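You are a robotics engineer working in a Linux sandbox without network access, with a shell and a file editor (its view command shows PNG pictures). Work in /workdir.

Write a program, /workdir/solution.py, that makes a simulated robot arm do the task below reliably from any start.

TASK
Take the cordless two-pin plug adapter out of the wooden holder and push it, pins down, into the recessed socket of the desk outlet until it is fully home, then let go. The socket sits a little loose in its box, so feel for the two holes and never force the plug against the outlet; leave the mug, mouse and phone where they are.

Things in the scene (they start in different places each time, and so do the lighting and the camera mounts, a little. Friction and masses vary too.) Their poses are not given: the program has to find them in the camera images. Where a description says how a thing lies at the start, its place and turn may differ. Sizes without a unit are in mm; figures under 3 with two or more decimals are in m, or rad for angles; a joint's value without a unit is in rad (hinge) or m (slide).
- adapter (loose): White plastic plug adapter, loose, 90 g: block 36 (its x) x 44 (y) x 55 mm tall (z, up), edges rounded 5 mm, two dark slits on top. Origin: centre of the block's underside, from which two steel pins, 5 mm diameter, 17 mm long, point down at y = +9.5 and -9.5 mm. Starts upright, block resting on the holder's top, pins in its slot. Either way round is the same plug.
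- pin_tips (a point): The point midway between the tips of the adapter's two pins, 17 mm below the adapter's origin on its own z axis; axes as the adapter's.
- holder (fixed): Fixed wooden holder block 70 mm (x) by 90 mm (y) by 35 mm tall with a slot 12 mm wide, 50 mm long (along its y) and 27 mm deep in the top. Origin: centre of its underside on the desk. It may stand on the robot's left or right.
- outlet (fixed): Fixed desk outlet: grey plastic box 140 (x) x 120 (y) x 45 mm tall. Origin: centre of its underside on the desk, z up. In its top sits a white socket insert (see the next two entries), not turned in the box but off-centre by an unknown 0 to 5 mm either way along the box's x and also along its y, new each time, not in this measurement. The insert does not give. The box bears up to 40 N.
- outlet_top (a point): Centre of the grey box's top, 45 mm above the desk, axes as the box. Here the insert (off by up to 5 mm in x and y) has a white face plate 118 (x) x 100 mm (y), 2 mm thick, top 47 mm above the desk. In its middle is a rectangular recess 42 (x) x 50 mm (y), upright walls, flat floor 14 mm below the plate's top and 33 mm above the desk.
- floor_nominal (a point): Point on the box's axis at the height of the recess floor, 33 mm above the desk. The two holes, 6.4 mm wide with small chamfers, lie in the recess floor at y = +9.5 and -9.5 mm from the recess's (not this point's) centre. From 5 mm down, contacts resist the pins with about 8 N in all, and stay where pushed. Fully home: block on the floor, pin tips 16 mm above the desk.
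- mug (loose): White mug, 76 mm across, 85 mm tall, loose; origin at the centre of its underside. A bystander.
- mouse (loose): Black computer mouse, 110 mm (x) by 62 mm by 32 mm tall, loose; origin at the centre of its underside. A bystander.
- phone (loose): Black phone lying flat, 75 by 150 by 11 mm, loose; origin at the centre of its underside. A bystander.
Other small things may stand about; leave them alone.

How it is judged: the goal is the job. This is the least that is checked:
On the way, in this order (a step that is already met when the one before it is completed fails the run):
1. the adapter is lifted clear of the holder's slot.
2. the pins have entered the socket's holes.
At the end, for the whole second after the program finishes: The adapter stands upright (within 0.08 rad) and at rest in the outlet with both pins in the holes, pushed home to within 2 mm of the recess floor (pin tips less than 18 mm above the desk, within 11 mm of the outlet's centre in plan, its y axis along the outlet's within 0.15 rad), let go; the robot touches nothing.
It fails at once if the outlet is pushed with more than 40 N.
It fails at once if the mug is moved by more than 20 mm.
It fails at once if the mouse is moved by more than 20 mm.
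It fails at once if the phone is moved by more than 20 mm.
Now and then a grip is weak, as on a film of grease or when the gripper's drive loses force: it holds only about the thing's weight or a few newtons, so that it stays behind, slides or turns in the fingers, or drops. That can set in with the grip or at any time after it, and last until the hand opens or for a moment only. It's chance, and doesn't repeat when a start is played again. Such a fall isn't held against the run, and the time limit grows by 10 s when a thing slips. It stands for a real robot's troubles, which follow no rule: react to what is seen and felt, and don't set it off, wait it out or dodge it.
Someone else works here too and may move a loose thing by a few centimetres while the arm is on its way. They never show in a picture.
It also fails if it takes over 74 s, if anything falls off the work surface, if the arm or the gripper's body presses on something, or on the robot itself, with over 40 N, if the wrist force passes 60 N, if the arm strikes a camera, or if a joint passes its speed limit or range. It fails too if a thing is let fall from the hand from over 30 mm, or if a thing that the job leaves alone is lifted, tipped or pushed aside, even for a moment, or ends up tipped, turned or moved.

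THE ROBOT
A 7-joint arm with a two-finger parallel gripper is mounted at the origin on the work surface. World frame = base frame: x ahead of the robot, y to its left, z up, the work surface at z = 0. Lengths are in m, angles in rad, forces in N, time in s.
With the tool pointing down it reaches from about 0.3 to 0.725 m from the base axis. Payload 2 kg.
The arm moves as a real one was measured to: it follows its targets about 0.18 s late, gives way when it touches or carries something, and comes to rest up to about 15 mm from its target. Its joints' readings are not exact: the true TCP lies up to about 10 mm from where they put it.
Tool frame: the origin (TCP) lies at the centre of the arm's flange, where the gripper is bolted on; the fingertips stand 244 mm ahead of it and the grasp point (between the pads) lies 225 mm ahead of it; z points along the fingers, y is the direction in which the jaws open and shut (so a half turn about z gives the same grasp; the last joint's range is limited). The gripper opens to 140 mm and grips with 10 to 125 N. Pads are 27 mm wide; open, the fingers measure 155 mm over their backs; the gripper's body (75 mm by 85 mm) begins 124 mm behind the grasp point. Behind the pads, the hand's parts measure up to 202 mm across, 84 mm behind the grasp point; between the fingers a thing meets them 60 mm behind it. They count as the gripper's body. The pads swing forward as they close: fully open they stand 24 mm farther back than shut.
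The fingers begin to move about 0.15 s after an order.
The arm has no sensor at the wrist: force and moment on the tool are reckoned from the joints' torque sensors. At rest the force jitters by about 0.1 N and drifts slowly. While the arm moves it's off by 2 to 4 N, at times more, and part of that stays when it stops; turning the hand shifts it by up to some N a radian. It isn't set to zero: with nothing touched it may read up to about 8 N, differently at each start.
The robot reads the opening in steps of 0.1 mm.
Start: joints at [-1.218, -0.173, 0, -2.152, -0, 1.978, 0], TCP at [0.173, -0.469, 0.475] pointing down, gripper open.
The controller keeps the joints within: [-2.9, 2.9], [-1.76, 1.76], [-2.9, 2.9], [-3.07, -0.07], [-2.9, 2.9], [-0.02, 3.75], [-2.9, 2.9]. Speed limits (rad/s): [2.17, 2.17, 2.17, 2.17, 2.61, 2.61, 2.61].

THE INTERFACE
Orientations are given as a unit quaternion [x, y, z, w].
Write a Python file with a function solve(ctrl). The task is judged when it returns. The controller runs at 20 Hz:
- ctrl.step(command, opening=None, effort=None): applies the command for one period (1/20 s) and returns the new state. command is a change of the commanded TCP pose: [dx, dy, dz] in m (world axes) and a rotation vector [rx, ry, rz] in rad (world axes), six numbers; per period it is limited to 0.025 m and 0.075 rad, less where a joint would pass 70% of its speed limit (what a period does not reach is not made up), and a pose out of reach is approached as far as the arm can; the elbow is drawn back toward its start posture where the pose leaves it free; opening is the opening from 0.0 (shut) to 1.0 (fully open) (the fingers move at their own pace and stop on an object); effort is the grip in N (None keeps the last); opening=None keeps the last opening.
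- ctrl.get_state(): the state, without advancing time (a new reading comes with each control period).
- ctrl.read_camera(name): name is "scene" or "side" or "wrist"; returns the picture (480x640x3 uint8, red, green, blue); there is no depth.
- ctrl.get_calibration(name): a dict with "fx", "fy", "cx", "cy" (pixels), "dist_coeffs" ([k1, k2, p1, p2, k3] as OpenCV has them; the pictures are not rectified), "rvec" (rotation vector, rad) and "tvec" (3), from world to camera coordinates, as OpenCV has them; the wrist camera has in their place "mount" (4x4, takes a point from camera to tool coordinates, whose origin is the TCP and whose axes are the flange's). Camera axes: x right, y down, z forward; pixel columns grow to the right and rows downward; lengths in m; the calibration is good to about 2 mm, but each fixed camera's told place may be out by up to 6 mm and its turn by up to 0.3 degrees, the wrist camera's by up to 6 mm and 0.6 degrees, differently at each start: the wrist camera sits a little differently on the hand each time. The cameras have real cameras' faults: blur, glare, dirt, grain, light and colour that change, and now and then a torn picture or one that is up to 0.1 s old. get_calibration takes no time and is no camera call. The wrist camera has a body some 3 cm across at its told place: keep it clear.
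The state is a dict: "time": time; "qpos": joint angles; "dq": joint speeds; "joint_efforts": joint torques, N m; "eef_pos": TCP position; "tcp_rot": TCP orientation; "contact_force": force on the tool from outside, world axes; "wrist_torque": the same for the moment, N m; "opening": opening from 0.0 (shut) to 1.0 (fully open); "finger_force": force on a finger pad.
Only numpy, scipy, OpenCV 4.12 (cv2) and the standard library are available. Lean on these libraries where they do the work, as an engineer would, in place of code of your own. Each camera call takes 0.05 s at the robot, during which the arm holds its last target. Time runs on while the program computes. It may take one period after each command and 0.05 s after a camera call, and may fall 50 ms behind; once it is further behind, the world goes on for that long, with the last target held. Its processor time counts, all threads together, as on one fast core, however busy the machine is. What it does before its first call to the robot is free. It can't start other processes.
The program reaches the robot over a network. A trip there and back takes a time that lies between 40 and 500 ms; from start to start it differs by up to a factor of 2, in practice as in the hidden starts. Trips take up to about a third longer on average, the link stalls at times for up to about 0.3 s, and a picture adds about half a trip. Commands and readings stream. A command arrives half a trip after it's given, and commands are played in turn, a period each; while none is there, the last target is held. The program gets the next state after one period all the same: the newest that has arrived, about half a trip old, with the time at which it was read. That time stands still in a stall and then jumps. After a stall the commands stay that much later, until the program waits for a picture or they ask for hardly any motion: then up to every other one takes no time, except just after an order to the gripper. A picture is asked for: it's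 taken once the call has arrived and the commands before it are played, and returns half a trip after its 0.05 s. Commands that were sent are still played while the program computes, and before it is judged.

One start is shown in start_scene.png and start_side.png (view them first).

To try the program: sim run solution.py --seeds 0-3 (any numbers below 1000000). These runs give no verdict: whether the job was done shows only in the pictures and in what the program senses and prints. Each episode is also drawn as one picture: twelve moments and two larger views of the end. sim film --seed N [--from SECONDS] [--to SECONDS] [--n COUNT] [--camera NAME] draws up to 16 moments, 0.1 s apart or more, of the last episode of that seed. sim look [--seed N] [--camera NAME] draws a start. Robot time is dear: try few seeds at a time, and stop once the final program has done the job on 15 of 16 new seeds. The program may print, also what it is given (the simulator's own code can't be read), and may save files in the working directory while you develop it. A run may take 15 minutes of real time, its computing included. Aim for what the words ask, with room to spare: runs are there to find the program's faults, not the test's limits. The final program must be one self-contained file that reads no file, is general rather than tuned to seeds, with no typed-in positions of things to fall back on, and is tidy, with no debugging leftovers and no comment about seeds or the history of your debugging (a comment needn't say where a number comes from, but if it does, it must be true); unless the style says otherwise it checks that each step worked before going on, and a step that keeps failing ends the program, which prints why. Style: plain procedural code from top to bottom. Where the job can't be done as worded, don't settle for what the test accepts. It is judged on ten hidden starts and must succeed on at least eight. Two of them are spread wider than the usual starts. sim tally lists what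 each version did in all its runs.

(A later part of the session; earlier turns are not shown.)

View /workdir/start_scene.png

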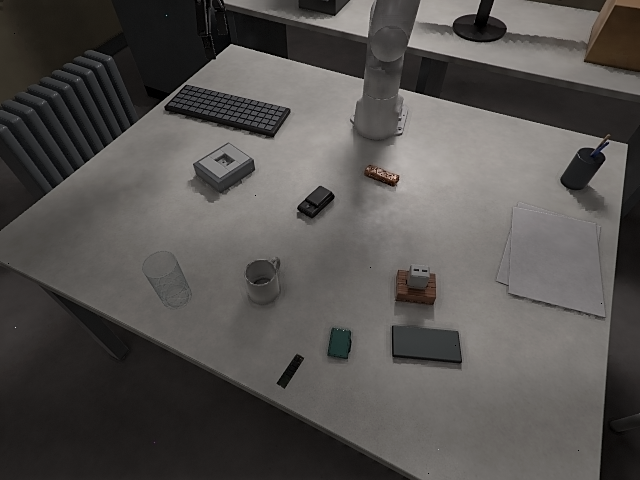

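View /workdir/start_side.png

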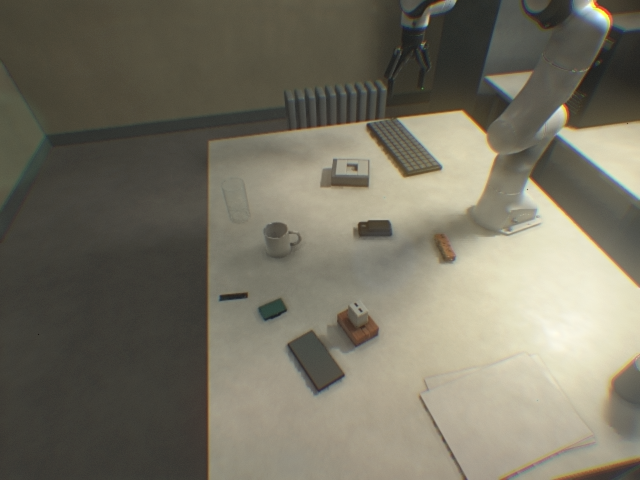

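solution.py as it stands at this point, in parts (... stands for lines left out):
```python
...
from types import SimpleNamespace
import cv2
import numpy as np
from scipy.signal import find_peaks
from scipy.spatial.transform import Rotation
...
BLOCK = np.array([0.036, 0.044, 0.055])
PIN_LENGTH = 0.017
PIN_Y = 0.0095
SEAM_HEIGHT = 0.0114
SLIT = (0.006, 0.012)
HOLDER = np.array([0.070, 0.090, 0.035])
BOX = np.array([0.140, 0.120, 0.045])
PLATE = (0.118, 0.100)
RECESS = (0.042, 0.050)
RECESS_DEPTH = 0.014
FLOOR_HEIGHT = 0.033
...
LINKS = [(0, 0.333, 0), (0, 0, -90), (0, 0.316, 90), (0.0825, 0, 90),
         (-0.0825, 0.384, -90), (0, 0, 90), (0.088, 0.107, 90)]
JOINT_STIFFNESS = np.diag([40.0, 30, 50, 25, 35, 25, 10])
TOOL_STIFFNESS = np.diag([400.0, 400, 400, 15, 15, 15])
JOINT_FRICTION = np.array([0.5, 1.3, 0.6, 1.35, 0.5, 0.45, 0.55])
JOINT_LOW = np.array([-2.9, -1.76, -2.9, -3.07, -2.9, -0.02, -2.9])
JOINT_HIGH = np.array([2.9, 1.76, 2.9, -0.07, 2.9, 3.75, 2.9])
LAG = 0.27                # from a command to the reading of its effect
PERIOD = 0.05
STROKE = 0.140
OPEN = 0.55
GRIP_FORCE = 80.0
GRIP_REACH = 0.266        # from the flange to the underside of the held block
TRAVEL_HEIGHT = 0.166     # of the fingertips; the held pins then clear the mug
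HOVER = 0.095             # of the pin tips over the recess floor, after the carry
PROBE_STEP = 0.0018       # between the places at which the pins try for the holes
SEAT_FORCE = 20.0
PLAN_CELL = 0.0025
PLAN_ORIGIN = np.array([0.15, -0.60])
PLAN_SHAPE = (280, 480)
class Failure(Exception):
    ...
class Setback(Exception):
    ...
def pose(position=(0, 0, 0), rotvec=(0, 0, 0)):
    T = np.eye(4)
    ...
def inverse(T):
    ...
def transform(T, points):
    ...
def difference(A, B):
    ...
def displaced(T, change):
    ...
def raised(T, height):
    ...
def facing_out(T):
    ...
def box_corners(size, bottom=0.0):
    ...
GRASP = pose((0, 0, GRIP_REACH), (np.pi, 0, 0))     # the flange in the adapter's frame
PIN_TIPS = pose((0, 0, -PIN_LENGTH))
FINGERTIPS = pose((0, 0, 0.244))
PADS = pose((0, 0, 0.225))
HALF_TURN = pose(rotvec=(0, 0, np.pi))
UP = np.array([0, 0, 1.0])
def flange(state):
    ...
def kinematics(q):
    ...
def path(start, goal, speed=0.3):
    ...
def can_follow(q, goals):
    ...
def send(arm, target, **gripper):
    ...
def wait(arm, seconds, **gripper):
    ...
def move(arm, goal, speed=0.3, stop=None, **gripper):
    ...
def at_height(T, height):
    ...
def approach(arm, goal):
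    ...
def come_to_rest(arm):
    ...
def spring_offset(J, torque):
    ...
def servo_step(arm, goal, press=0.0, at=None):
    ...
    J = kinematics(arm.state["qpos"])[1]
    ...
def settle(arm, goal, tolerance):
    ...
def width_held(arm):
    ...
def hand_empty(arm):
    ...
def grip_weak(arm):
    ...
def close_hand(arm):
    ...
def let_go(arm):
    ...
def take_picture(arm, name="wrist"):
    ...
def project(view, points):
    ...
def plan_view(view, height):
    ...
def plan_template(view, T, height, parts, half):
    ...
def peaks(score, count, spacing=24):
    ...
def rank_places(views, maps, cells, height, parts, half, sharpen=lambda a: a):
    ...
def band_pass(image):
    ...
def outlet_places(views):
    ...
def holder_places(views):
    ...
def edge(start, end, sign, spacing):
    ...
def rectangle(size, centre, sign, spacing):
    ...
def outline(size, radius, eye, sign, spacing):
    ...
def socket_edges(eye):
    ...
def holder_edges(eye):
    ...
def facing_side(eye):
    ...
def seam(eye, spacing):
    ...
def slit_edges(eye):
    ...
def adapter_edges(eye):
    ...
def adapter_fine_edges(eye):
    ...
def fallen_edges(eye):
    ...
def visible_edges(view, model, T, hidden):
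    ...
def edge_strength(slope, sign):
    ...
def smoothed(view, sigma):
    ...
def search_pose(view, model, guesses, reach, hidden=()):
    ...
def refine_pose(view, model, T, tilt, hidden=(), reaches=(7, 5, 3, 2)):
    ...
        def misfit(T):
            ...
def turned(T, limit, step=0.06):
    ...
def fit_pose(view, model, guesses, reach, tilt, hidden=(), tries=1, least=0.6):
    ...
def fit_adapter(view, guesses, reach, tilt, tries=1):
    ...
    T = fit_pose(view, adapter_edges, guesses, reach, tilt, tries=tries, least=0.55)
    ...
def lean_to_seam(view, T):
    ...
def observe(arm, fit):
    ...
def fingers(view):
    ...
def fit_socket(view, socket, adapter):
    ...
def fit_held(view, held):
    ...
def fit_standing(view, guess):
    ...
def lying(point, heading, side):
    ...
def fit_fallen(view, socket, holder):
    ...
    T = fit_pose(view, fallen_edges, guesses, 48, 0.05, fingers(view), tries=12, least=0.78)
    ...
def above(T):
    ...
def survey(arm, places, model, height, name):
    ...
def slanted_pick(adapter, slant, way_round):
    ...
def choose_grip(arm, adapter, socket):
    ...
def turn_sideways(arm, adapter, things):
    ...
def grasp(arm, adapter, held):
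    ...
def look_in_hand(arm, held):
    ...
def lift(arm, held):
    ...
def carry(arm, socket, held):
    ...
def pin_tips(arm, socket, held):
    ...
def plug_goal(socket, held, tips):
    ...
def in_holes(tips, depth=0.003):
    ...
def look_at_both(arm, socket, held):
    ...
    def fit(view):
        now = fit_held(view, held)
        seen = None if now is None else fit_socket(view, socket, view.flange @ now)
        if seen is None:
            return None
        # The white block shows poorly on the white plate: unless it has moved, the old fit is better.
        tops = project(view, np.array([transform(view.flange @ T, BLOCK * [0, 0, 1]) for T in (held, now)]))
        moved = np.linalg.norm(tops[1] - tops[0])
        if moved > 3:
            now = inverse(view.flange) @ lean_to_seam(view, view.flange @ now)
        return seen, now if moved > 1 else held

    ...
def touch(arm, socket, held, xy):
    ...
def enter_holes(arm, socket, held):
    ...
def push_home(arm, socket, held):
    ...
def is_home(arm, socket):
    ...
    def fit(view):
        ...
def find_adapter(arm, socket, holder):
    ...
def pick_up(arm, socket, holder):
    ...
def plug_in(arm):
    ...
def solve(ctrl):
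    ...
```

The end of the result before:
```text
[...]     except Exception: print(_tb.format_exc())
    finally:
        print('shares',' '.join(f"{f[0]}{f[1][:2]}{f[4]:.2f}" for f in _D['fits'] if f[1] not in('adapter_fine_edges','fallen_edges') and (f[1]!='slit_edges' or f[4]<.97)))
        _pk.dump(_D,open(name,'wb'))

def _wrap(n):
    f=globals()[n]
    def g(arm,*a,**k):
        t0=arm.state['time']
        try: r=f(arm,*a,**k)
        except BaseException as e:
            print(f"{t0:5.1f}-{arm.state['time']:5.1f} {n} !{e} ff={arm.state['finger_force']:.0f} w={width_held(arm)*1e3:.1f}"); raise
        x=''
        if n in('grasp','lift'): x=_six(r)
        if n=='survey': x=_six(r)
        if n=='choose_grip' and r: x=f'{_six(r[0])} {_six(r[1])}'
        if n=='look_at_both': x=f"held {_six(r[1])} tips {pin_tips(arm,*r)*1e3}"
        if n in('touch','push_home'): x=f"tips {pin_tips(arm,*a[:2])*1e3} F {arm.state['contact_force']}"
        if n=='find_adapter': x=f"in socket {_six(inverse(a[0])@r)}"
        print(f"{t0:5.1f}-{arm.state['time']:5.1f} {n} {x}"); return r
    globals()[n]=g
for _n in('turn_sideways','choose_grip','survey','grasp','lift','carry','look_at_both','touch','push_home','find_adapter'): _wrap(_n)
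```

```bash
cd /workdir && cat -n solution.py | sed -n 900,1100p; cat feas.py; sim tally | tail -20
```

```text
   900	        return None if adapter is None else (inverse(seen) @ adapter)[:3, 3]
   901	
   902	    offset = observe(arm, fit)
   903	    return offset is not None and offset[2] < 0.0015 and np.linalg.norm(offset[:2]) < 0.004
   904	
   905	
   906	def find_adapter(arm, socket, holder):
   907	    """The adapter's pose: standing in the holder or the outlet under the hand, or else fallen."""
   908	    hand = (arm.target @ FINGERTIPS)[:3, 3]
   909	    slot = holder @ pose(HOLDER * UP)
   910	    stand = min(slot, socket, key=lambda T: np.linalg.norm(T[:3, 3] - hand))
   911	    near = np.linalg.norm(stand[:2, 3] - hand[:2]) < 0.04
   912	    if near and stand is slot:
   913	        adapter = observe(arm, lambda view: fit_adapter(view, turned(slot, 0.3), 60, 0.01, tries=2))
   914	        if adapter is not None and (np.abs((inverse(slot) @ adapter)[:3, 3]) < (0.005, 0.03, 0.004)).all():
   915	            return adapter
   916	    if near:
   917	        # It may be leaning, which shows best from further back.
   918	        move(arm, above(stand @ pose((-0.08, 0, 0))))
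   919	        come_to_rest(arm)
   920	        adapter = observe(arm, lambda view: fit_standing(view, stand))
   921	        if adapter is not None:
   922	            return adapter
   923	    # A fall is noticed late, so the adapter may lie back along the way.
   924	    way = (holder[:3, 3] - socket[:3, 3]) * [1, 1, 0]
   925	    way /= np.linalg.norm(way)
   926	    for back in (0.04, 0.18, -0.1):
   927	        move(arm, raised(above(pose(hand + back * way)), 0.07), opening=1.0)
   928	        come_to_rest(arm)
   929	        view = take_picture(arm)
   930	        adapter = fit_fallen(view, socket, holder)
   931	        if adapter is None:
   932	            adapter = fit_standing(view, stand)
   933	        if adapter is not None:
   934	            wait(arm, PERIOD, opening=OPEN)
   935	            return adapter
   936	    raise Failure("the adapter was not found")
   937	
   938	
   939	def pick_up(arm, socket, holder):
   940	    """Find the adapter and grip it; returns its pose in the hand."""
   941	    adapter = find_adapter(arm, socket, holder)
   942	    grip = choose_grip(arm, adapter, socket)
   943	    if grip is None:
   944	        grip = choose_grip(arm, turn_sideways(arm, adapter, (socket, holder)), socket)
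   945	    if grip is None:
   946	        raise Failure("the arm cannot take the adapter from where it fell to the outlet")
   947	    return grasp(arm, *grip)
   948	
   949	
   950	def plug_in(arm):
   951	    views = [take_picture(arm, name) for name in ("scene", "side")]
   952	    socket = survey(arm, outlet_places(views), socket_edges, FLOOR_HEIGHT, "outlet")
   953	    holder = survey(arm, holder_places(views), holder_edges, 0, "holder")
   954	    for _ in range(6):
   955	        try:
   956	            held = pick_up(arm, socket, holder)
   957	            if np.linalg.norm(pin_tips(arm, socket, held)) < 0.03:
   958	                socket, held = look_at_both(arm, socket, held)
   959	            if not in_holes(pin_tips(arm, socket, held)):
   960	                held = lift(arm, held)
   961	                carry(arm, socket, held)
   962	                socket, held = enter_holes(arm, socket, held)
   963	            push_home(arm, socket, held)
   964	        except Setback as setback:
   965	            print(f"Setback: {setback}.")
   966	            let_go(arm)
   967	            continue
   968	        let_go(arm)
   969	        if is_home(arm, socket):
   970	            return
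   971	        print("Setback: the adapter is not seen to be home.")
   972	    raise Failure("the adapter is not home after six tries")
   973	
   974	
   975	def solve(ctrl):
   976	    state = ctrl.get_state()
   977	    arm = SimpleNamespace(ctrl=ctrl, state=state, target=flange(state), integral=np.zeros(7))
   978	    try:
   979	        plug_in(arm)
   980	        print("The adapter is home.")
   981	    except Failure as failure:
   982	        print(f"Stopped: {failure}.")
from solution import *
import time
from multiprocessing import Pool
Q0=np.array([-1.218,-.173,0,-2.152,0,1.978,0])
def ik(T):
    q=Q0.copy()
    for t in path(kinematics(q)[0],T):
        F,J=kinematics(q); P=np.linalg.pinv(J); q=q+P@difference(t,F)+.05*(np.eye(7)-P@J)@(Q0-q)
    return q
def one(k):
    r=np.random.default_rng(k); sg=r.choice([-1,1])
    S=pose((r.uniform(.43,.6),sg*r.uniform(.06,.34),.033),(0,0,r.uniform(-.5,.5))); H=np.array([r.uniform(.38,.68),-sg*r.uniform(.1,.3),0])
    u=r.uniform(.15,.8); p=(H*(1-u)+S[:3,3]*u)*[1,1,0]; h=r.choice(4)*90+r.uniform(-25,25); side=int(h%180>45 and h%180<135 and r.random()<.6)
    A=lying(p,np.radians(h),side); arm=SimpleNamespace(state={'qpos':ik(raised(above(pose(p)),.07))}); t=time.process_time()
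    try: f,held=choose_grip(arm,A,S); o=round(np.degrees(np.arcsin(min(1,-held[2,2]))))
    except Failure: o=-1
    return round(h/90)%4,side,o,time.process_time()-t
if __name__=='__main__':
    R=Pool(4).map(one,range(120))
    for h in range(4):
        for s in(0,1): print(h*90,s,sorted(r[2] for r in R if r[:2]==(h,s)))
    print(max(r[3] for r in R))
versions 1-4: 15 runs
version 5, probe3.py: 1 runs, on seeds 3; peak wrist force 1 N, highest fall 0 mm, largest shift of a thing to be left alone 0 mm
version 6, dev.py: 5 runs, on seeds 4-8; peak wrist force 20 N, highest fall 1 mm, largest shift of a thing to be left alone 0 mm
version 7, dev.py: 6 runs, on seeds 12-17; peak wrist force 22 N, highest fall 0 mm, largest shift of a thing to be left alone 0 mm
version 8, dev.py: 1 runs, on seeds 15; peak wrist force 20 N, highest fall 0 mm, largest shift of a thing to be left alone 0 mm
version 9, dev.py: 4 runs, on seeds 18-21; peak wrist force 8 N, highest fall 95 mm, largest shift of a thing to be left alone 33 mm
version 10, dev.py: 4 runs, on seeds 19-22; peak wrist force 23 N, highest fall 88 mm, largest shift of a thing to be left alone 11 mm
version 11, dev.py: 4 runs, on seeds 19-22; peak wrist force 23 N, highest fall 99 mm, largest shift of a thing to be left alone 50 mm
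version 12, dev.py: 4 runs, on seeds 19-22; peak wrist force 29 N, highest fall 98 mm, largest shift of a thing to be left alone 72 mm
version 13, dev.py: 8 runs, on seeds 100-107; peak wrist force 24 N, highest fall 0 mm, largest shift of a thing to be left alone 0 mm
version 14, dev.py: 3 runs, on seeds 30-32; peak wrist force 8 N, highest fall 59 mm, largest shift of a thing to be left alone 0 mm
version 15, dev.py: 2 runs, on seeds 33-34; peak wrist force 2 N, highest fall 0 mm, largest shift of a thing to be left alone 0 mm
version 16, dev.py: 3 runs, on seeds 30-32; peak wrist force 22 N, highest fall 67 mm, largest shift of a thing to be left alone 0 mm
The program as it stands hasn't run.
```

```bash
cd /workdir && cat ov.py; ls d | head -40; cat > chk.py <<'E'
from solution import *
import solution as s, pickle, sys
from feas import ik
import collections
r=np.random.default_rng(0)
res=collections.Counter()
for k in range(40):
    sg=r.choice([-1,1])
    S=pose((r.uniform(.43,.6),sg*r.uniform(.06,.34),.033),(0,0,r.uniform(-.5,.5)))
    a=r.uniform(0,6.28); p=S[:3,3]*[1,1,0]+r.uniform(0,.14)*np.array([np.cos(a),np.sin(a),0])
    for h in (90,270):
        A=lying(p,np.radians(h),0); arm=SimpleNamespace(state={'qpos':ik(raised(above(pose(p)),.0))})
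        g=choose_grip(arm,A,S)
        res[(sg,h,g is not None)]+=1
print(sorted(res.items()))
E
python3 chk.py
```

```text
import sys,pickle,glob
from solution import *
def overlay(D,i,z=1,c=None,wh=None):
    v=D['views'][i]; c=c or (319.5,239.5); wh=wh or (640,480); o=np.array(c)-(np.array(wh)-1)/2
    im=cv2.resize(cv2.getRectSubPix(v.image,wh,c),None,fx=z,fy=z,interpolation=cv2.INTER_CUBIC); y=15
    cv2.putText(im,f"{i} t={v.state['time']:.1f}",(5,y),0,.5,(255,0,255),1)
    for f in D['fits']:
        if f[0]==i:
            e,px,n=visible_edges(v,globals()[f[1]],f[3],f[5][1] if len(f[5])>1 else ())
            for p in px: cv2.circle(im,tuple(np.round(((p-o+.5)*z-.5)*16).astype(int)),12,(0,255,0) if f[4]>.6 else (255,0,0),-1,cv2.LINE_AA,4)
            y+=15; cv2.putText(im,f"{f[1]} {f[4]:.2f}",(5,y),0,.5,(255,0,255),1)
    return im
def grid(I,n):
    I=I+[np.zeros_like(I[0])]*(-len(I)%n); cv2.imwrite('m.png',np.vstack([np.hstack(I[i:i+n]) for i in range(0,len(I),n)])[...,::-1])
if __name__=='__main__':
    f=sys.argv[1]; f=sorted(glob.glob('d/r_*'))[int(f)] if len(f)<4 else f
    D=pickle.load(open(f,'rb')); idx=[int(a) for a in sys.argv[2:]] or range(2,len(D['views']))
    grid([overlay(D,i) for i in idx],3)
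p0_1799215164.454.pk
p0_1799215166.537.pk
p0_1799215251.209.pk
p0_1799215251.438.pk
p0_1799215251.538.pk
p0_1799215251.681.pk
p0_1799215257.817.pk
p0_1799215260.718.pk
p0_1799215261.749.pk
p0_1799215261.786.pk
p0_1799215266.453.pk
p0_1799215268.734.pk
p1_1799215374.035.pk
p1_1799215377.039.pk
p2.pk
r_1799218661_1632.pk
r_1799218661_1888.pk
r_1799218661_2650.pk
[((np.int64(-1), 90, False), 5), ((np.int64(-1), 90, True), 12), ((np.int64(-1), 270, False), 6), ((np.int64(-1), 270, True), 11), ((np.int64(1), 90, False), 11), ((np.int64(1), 90, True), 12), ((np.int64(1), 270, False), 5), ((np.int64(1), 270, True), 18)]
```

```bash
cd /workdir && cat > chk.py <<'E'
from solution import *
from feas import ik
import collections
from multiprocessing import Pool
def why(q,goals):
    for n,goal in enumerate(goals):
        start=kinematics(q)[0]
        if np.linalg.norm(difference(goal,start)[3:])>2.9: return f'{n}turn'
        for target in path(start,goal,.2):
            T,J=kinematics(q); step=np.linalg.pinv(J)@difference(target,T); q=q+step
            if np.abs(step).max()>.07: return f'{n}spd{np.abs(step).argmax()}'
            b=(q<JOINT_LOW+.12)|(q>JOINT_HIGH-.12)
            if b.any(): return f'{n}lim{b.argmax()}'
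    return 'OK'
def one(k):
    r=np.random.default_rng(k)
    sg=r.choice([-1,1])
    S=pose((r.uniform(.43,.6),sg*r.uniform(.06,.34),.033),(0,0,r.uniform(-.5,.5)))
    a=r.uniform(0,6.28); p=S[:3,3]*[1,1,0]+r.uniform(0,.14)*np.array([np.cos(a),np.sin(a),0])
    h=r.choice([90,270]); A=lying(p,np.radians(h),0); q=ik(raised(above(pose(p)),.0))
    if choose_grip(SimpleNamespace(state={'qpos':q}),A,S) is not None: return
    o=f"{S[:2,3].round(2)} {p[:2].round(2)} {h} "
    for w,s in ((-1,45),(-1,35),(-1,62),(1,62),(1,45),(1,35)):
        pick=slanted_pick(A,np.radians(s),w); over=at_height(pick,TRAVEL_HEIGHT); o+=f' |{w},{s}:'
        for f in (A,A@HALF_TURN):
            held=inverse(pick)@f
            o+=' '+why(q,[over,pick,over]+[plug_goal(S,held,(0,0,z)) for z in (HOVER,-PIN_LENGTH)])
    return o
if __name__=='__main__':
    for o in Pool(4).map(one,range(50)):
        if o: print(o)
E
python3 chk.py
```

```text
[ 0.51 -0.23] [ 0.59 -0.12] 90  |-1,45: 3lim6 3spd3 |-1,35: 3lim6 3spd3 |-1,62: 0spd6 0spd6 |1,62: 4spd4 3lim6 |1,45: 4lim5 3spd3 |1,35: 3lim5 3spd3
[ 0.53 -0.26] [ 0.44 -0.36] 270  |-1,45: 3lim6 3spd3 |-1,35: 3lim6 3spd3 |-1,62: 0spd3 0spd3 |1,62: 0spd3 0spd3 |1,45: 3spd0 3spd3 |1,35: 3spd6 3spd3
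[ 0.5  -0.09] [ 0.53 -0.2 ] 90  |-1,45: 0spd6 0spd6 |-1,35: 3spd4 3spd3 |-1,62: 0spd6 0spd6 |1,62: 4spd4 3lim6 |1,45: 4spd0 3lim6 |1,35: 3spd4 3lim6
[ 0.5 -0.3] [ 0.62 -0.22] 270  |-1,45: 3lim6 3spd3 |-1,35: 3lim6 3spd3 |-1,62: 0spd3 0spd3 |1,62: 0spd3 0spd3 |1,45: 0spd3 0spd3 |1,35: 3spd6 3spd3
[0.52 0.27] [0.41 0.27] 270  |-1,45: 3lim6 3spd3 |-1,35: 3lim5 3spd3 |-1,62: 0spd6 0spd6 |1,62: 4spd0 3spd6 |1,45: 4lim5 3spd6 |1,35: 3lim5 3spd6
[ 0.56 -0.19] [ 0.6 -0.2] 270  |-1,45: 3lim6 3spd3 |-1,35: 3lim6 3spd3 |-1,62: 1spd3 1spd3 |1,62: 0spd3 0spd3 |1,45: 4lim5 3spd3 |1,35: 3lim5 3spd3
```

```bash
cd /workdir && ls old | wc -l; cat > chk.py <<'E'
from solution import *
import pickle,glob
np.set_printoptions(suppress=True,precision=1,linewidth=200)
for f in sorted(glob.glob('old/r_*'))[-10:]+sorted(glob.glob('d/r_*')):
    D=pickle.load(open(f,'rb')); o=[]
    last={}
    for x in D['fits']:
        if x[1]=='adapter_fine_edges' and x[0] not in last: last[x[0]]=x[3]
    for i,T in last.items():
        v=D['views'][i]
        eye=(inverse(T)@v.camera)[:3,3]; out,_=facing_side(eye); s=eye-(out*BLOCK/2+SEAM_HEIGHT*UP)
        L=lean_to_seam(v,T)
        o.append(f"{i}{'h' if v.opening<.05 else ''}:{np.degrees(np.arctan2(s@out,s[2])):.0f}/{np.degrees(np.linalg.norm(difference(L,T)[3:])):.1f}")
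    print(f[-9:],' '.join(o))
E
python3 chk.py
```

```text
17
.48264.pk 
.98608.pk 
6_2585.pk 4:12/0.0 5:11/0.0 6:14/0.0 7h:13/0.0 8:10/0.0 9:11/0.0 10:13/0.0 11h:13/0.0 12h:13/0.0 13h:14/0.2 14h:14/0.1 15h:14/0.0 16:11/4.8 17:12/4.7 18:14/5.8 19h:15/0.0 20h:15/0.0 21:12/0.2 22:13/0.2 23:14/0.2 24h:15/0.2 25:10/1.8 26:13/0.4 27:15/0.3 28h:15/0.4 29h:15/0.4 30:13/0.4
6_3513.pk 4:12/0.0 5:11/0.0 6:14/0.0 7h:14/0.0 8h:14/0.0 9h:14/0.2 10h:14/0.0 11h:14/5.8 12:11/2.0
6_3802.pk 4:10/0.0 5:11/0.0 6:14/0.0 7h:14/0.0 8h:14/0.0 9h:14/0.1 10h:14/0.0 11h:14/0.0 12:11/2.9
86_943.pk 4:11/0.0 5:11/0.0 6:14/0.0 7h:14/0.1 8h:14/0.1 9h:14/0.1 10h:13/0.0 11h:13/0.0 12:11/0.2
37_517.pk 4:14/0.0 5:12/0.0 6:14/0.0 7h:12/0.0 8h:12/0.0 9h:12/0.1 10h:12/4.9 11h:12/4.4 12:9/2.7
0_1026.pk 4:13/6.2 5:12/6.2 6:14/0.0 7h:14/0.0 8h:14/0.0 9h:14/0.2 10h:14/0.0 11h:14/0.0 12:11/2.4
48_366.pk 4:11/0.0 5:11/0.0 6:14/0.0 7h:14/0.0 8h:14/0.1 9h:14/0.1 10h:14/0.1 11h:14/0.1 12h:14/0.0 13h:14/0.0 14:11/2.7
9_2496.pk 4:11/6.1 5:11/0.0 6:14/0.0 7h:14/0.0 8h:14/0.0 9h:15/0.1 10h:15/0.0 11h:15/0.0 12h:15/0.0 13h:15/0.1 14h:15/0.1 15h:15/0.0 16:11/2.9
1_1632.pk 4:12/0.0 5:11/0.0 6:14/0.0 7h:14/0.0 8h:14/0.1 9h:14/0.2 10:16/0.0 11:12/0.0 12:15/0.0 13h:15/0.0 14h:15/0.0 15h:15/0.0 16h:13/0.0 17h:15/0.0
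1_1888.pk 4:12/0.0 5:12/0.0 6:13/0.0 7h:13/0.0 8h:13/0.0 9h:13/0.1
1_2650.pk 4:11/0.0 5:11/0.0 6:14/0.0 7h:14/0.0 8h:14/0.1 9h:14/0.0 10:23/10.0 11:12/0.0 12:14/0.0 13h:13/0.0 14h:13/0.0
```

```bash
cd /workdir && python3 - <<'E'
s=open('solution.py').read()
s=s.replace("        if moved > 3:\n","        if moved > 3 and not in_holes(pin_tips(arm, seen, now)):\n")
open('solution.py','w').write(s)
E
python3 -m pyflakes solution.py 2>&1 | head; awk 'length>120' solution.py; sim run solution.py --seeds 200-203
```

```text
seed 200: ran (32.04 s, 1.68 s of it while the program computed)
  peaks (forces smoothed over 0.04 s; joint_speed as a share of its limit): {'wrist_N': 21.96, 'joint_speed': 0.25}
  printed:
    The adapter is home.
seed 201: ran (30.58 s, 1.52 s of it while the program computed)
  peaks (forces smoothed over 0.04 s; joint_speed as a share of its limit): {'wrist_N': 21.82, 'joint_speed': 0.21}
  printed:
    The adapter is home.
seed 202: ran (30.12 s, 1.46 s of it while the program computed)
  peaks (forces smoothed over 0.04 s; joint_speed as a share of its limit): {'wrist_N': 19.37, 'joint_speed': 0.28}
  printed:
    The adapter is home.
seed 203: ran (32.48 s, 1.55 s of it while the program computed)
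  peaks (forces smoothed over 0.04 s; joint_speed as a share of its limit): {'wrist_N': 21.73, 'joint_speed': 0.26}
  printed:
    The adapter is home.
seed 200 drawn, picture: /workdir/pics/film_64_200.png
seed 201 drawn, picture: /workdir/pics/film_64_201.png
seed 202 drawn, picture: /workdir/pics/film_64_202.png
seed 203 drawn, picture: /workdir/pics/film_64_203.png
4 run
```

View /workdir/pics/film_64_200.png

```bash
cd /workdir && sim run solution.py --seeds 204-209 | grep -v drawn
```

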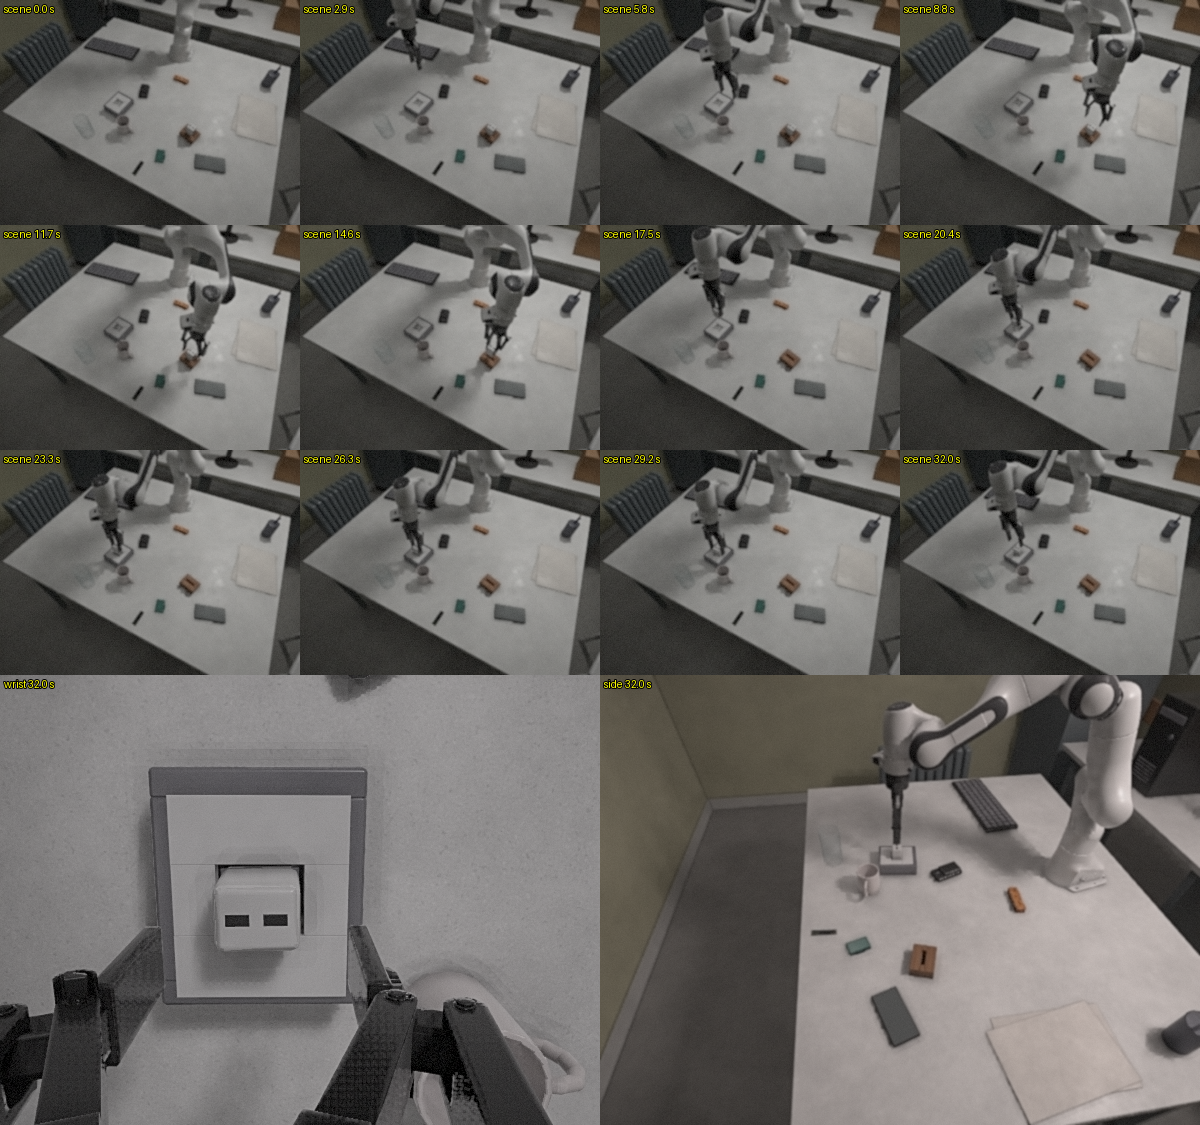

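```text
seed 204: ran (32.9 s, 1.9 s of it while the program computed)
  peaks (forces smoothed over 0.04 s; joint_speed as a share of its limit): {'wrist_N': 20.76, 'joint_speed': 0.2}
  printed:
    The adapter is home.
seed 205: stopped at 74.00 s: out of time (74.0 s, 2.73 s of it while the program computed)
  peaks (forces smoothed over 0.04 s; joint_speed as a share of its limit): {'wrist_N': 21.5, 'joint_speed': 0.45}
  printed:
    Setback: the adapter is not seen to be home.
seed 206: ran (32.13 s, 1.91 s of it while the program computed)
  peaks (forces smoothed over 0.04 s; joint_speed as a share of its limit): {'wrist_N': 21.4, 'joint_speed': 0.4}
  printed:
    The adapter is home.
seed 207: ran (30.32 s, 1.92 s of it while the program computed)
  peaks (forces smoothed over 0.04 s; joint_speed as a share of its limit): {'wrist_N': 21.58, 'joint_speed': 0.26}
  printed:
    The adapter is home.
seed 208: ran (31.84 s, 1.57 s of it while the program computed)
  peaks (forces smoothed over 0.04 s; joint_speed as a share of its limit): {'wrist_N': 20.18, 'joint_speed': 0.29}
  printed:
    The adapter is home.
seed 209: ran (42.86 s, 1.52 s of it while the program computed)
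  peaks (forces smoothed over 0.04 s; joint_speed as a share of its limit): {'wrist_N': 21.99, 'joint_speed': 0.27}
  printed:
    The adapter is home.
6 run
```

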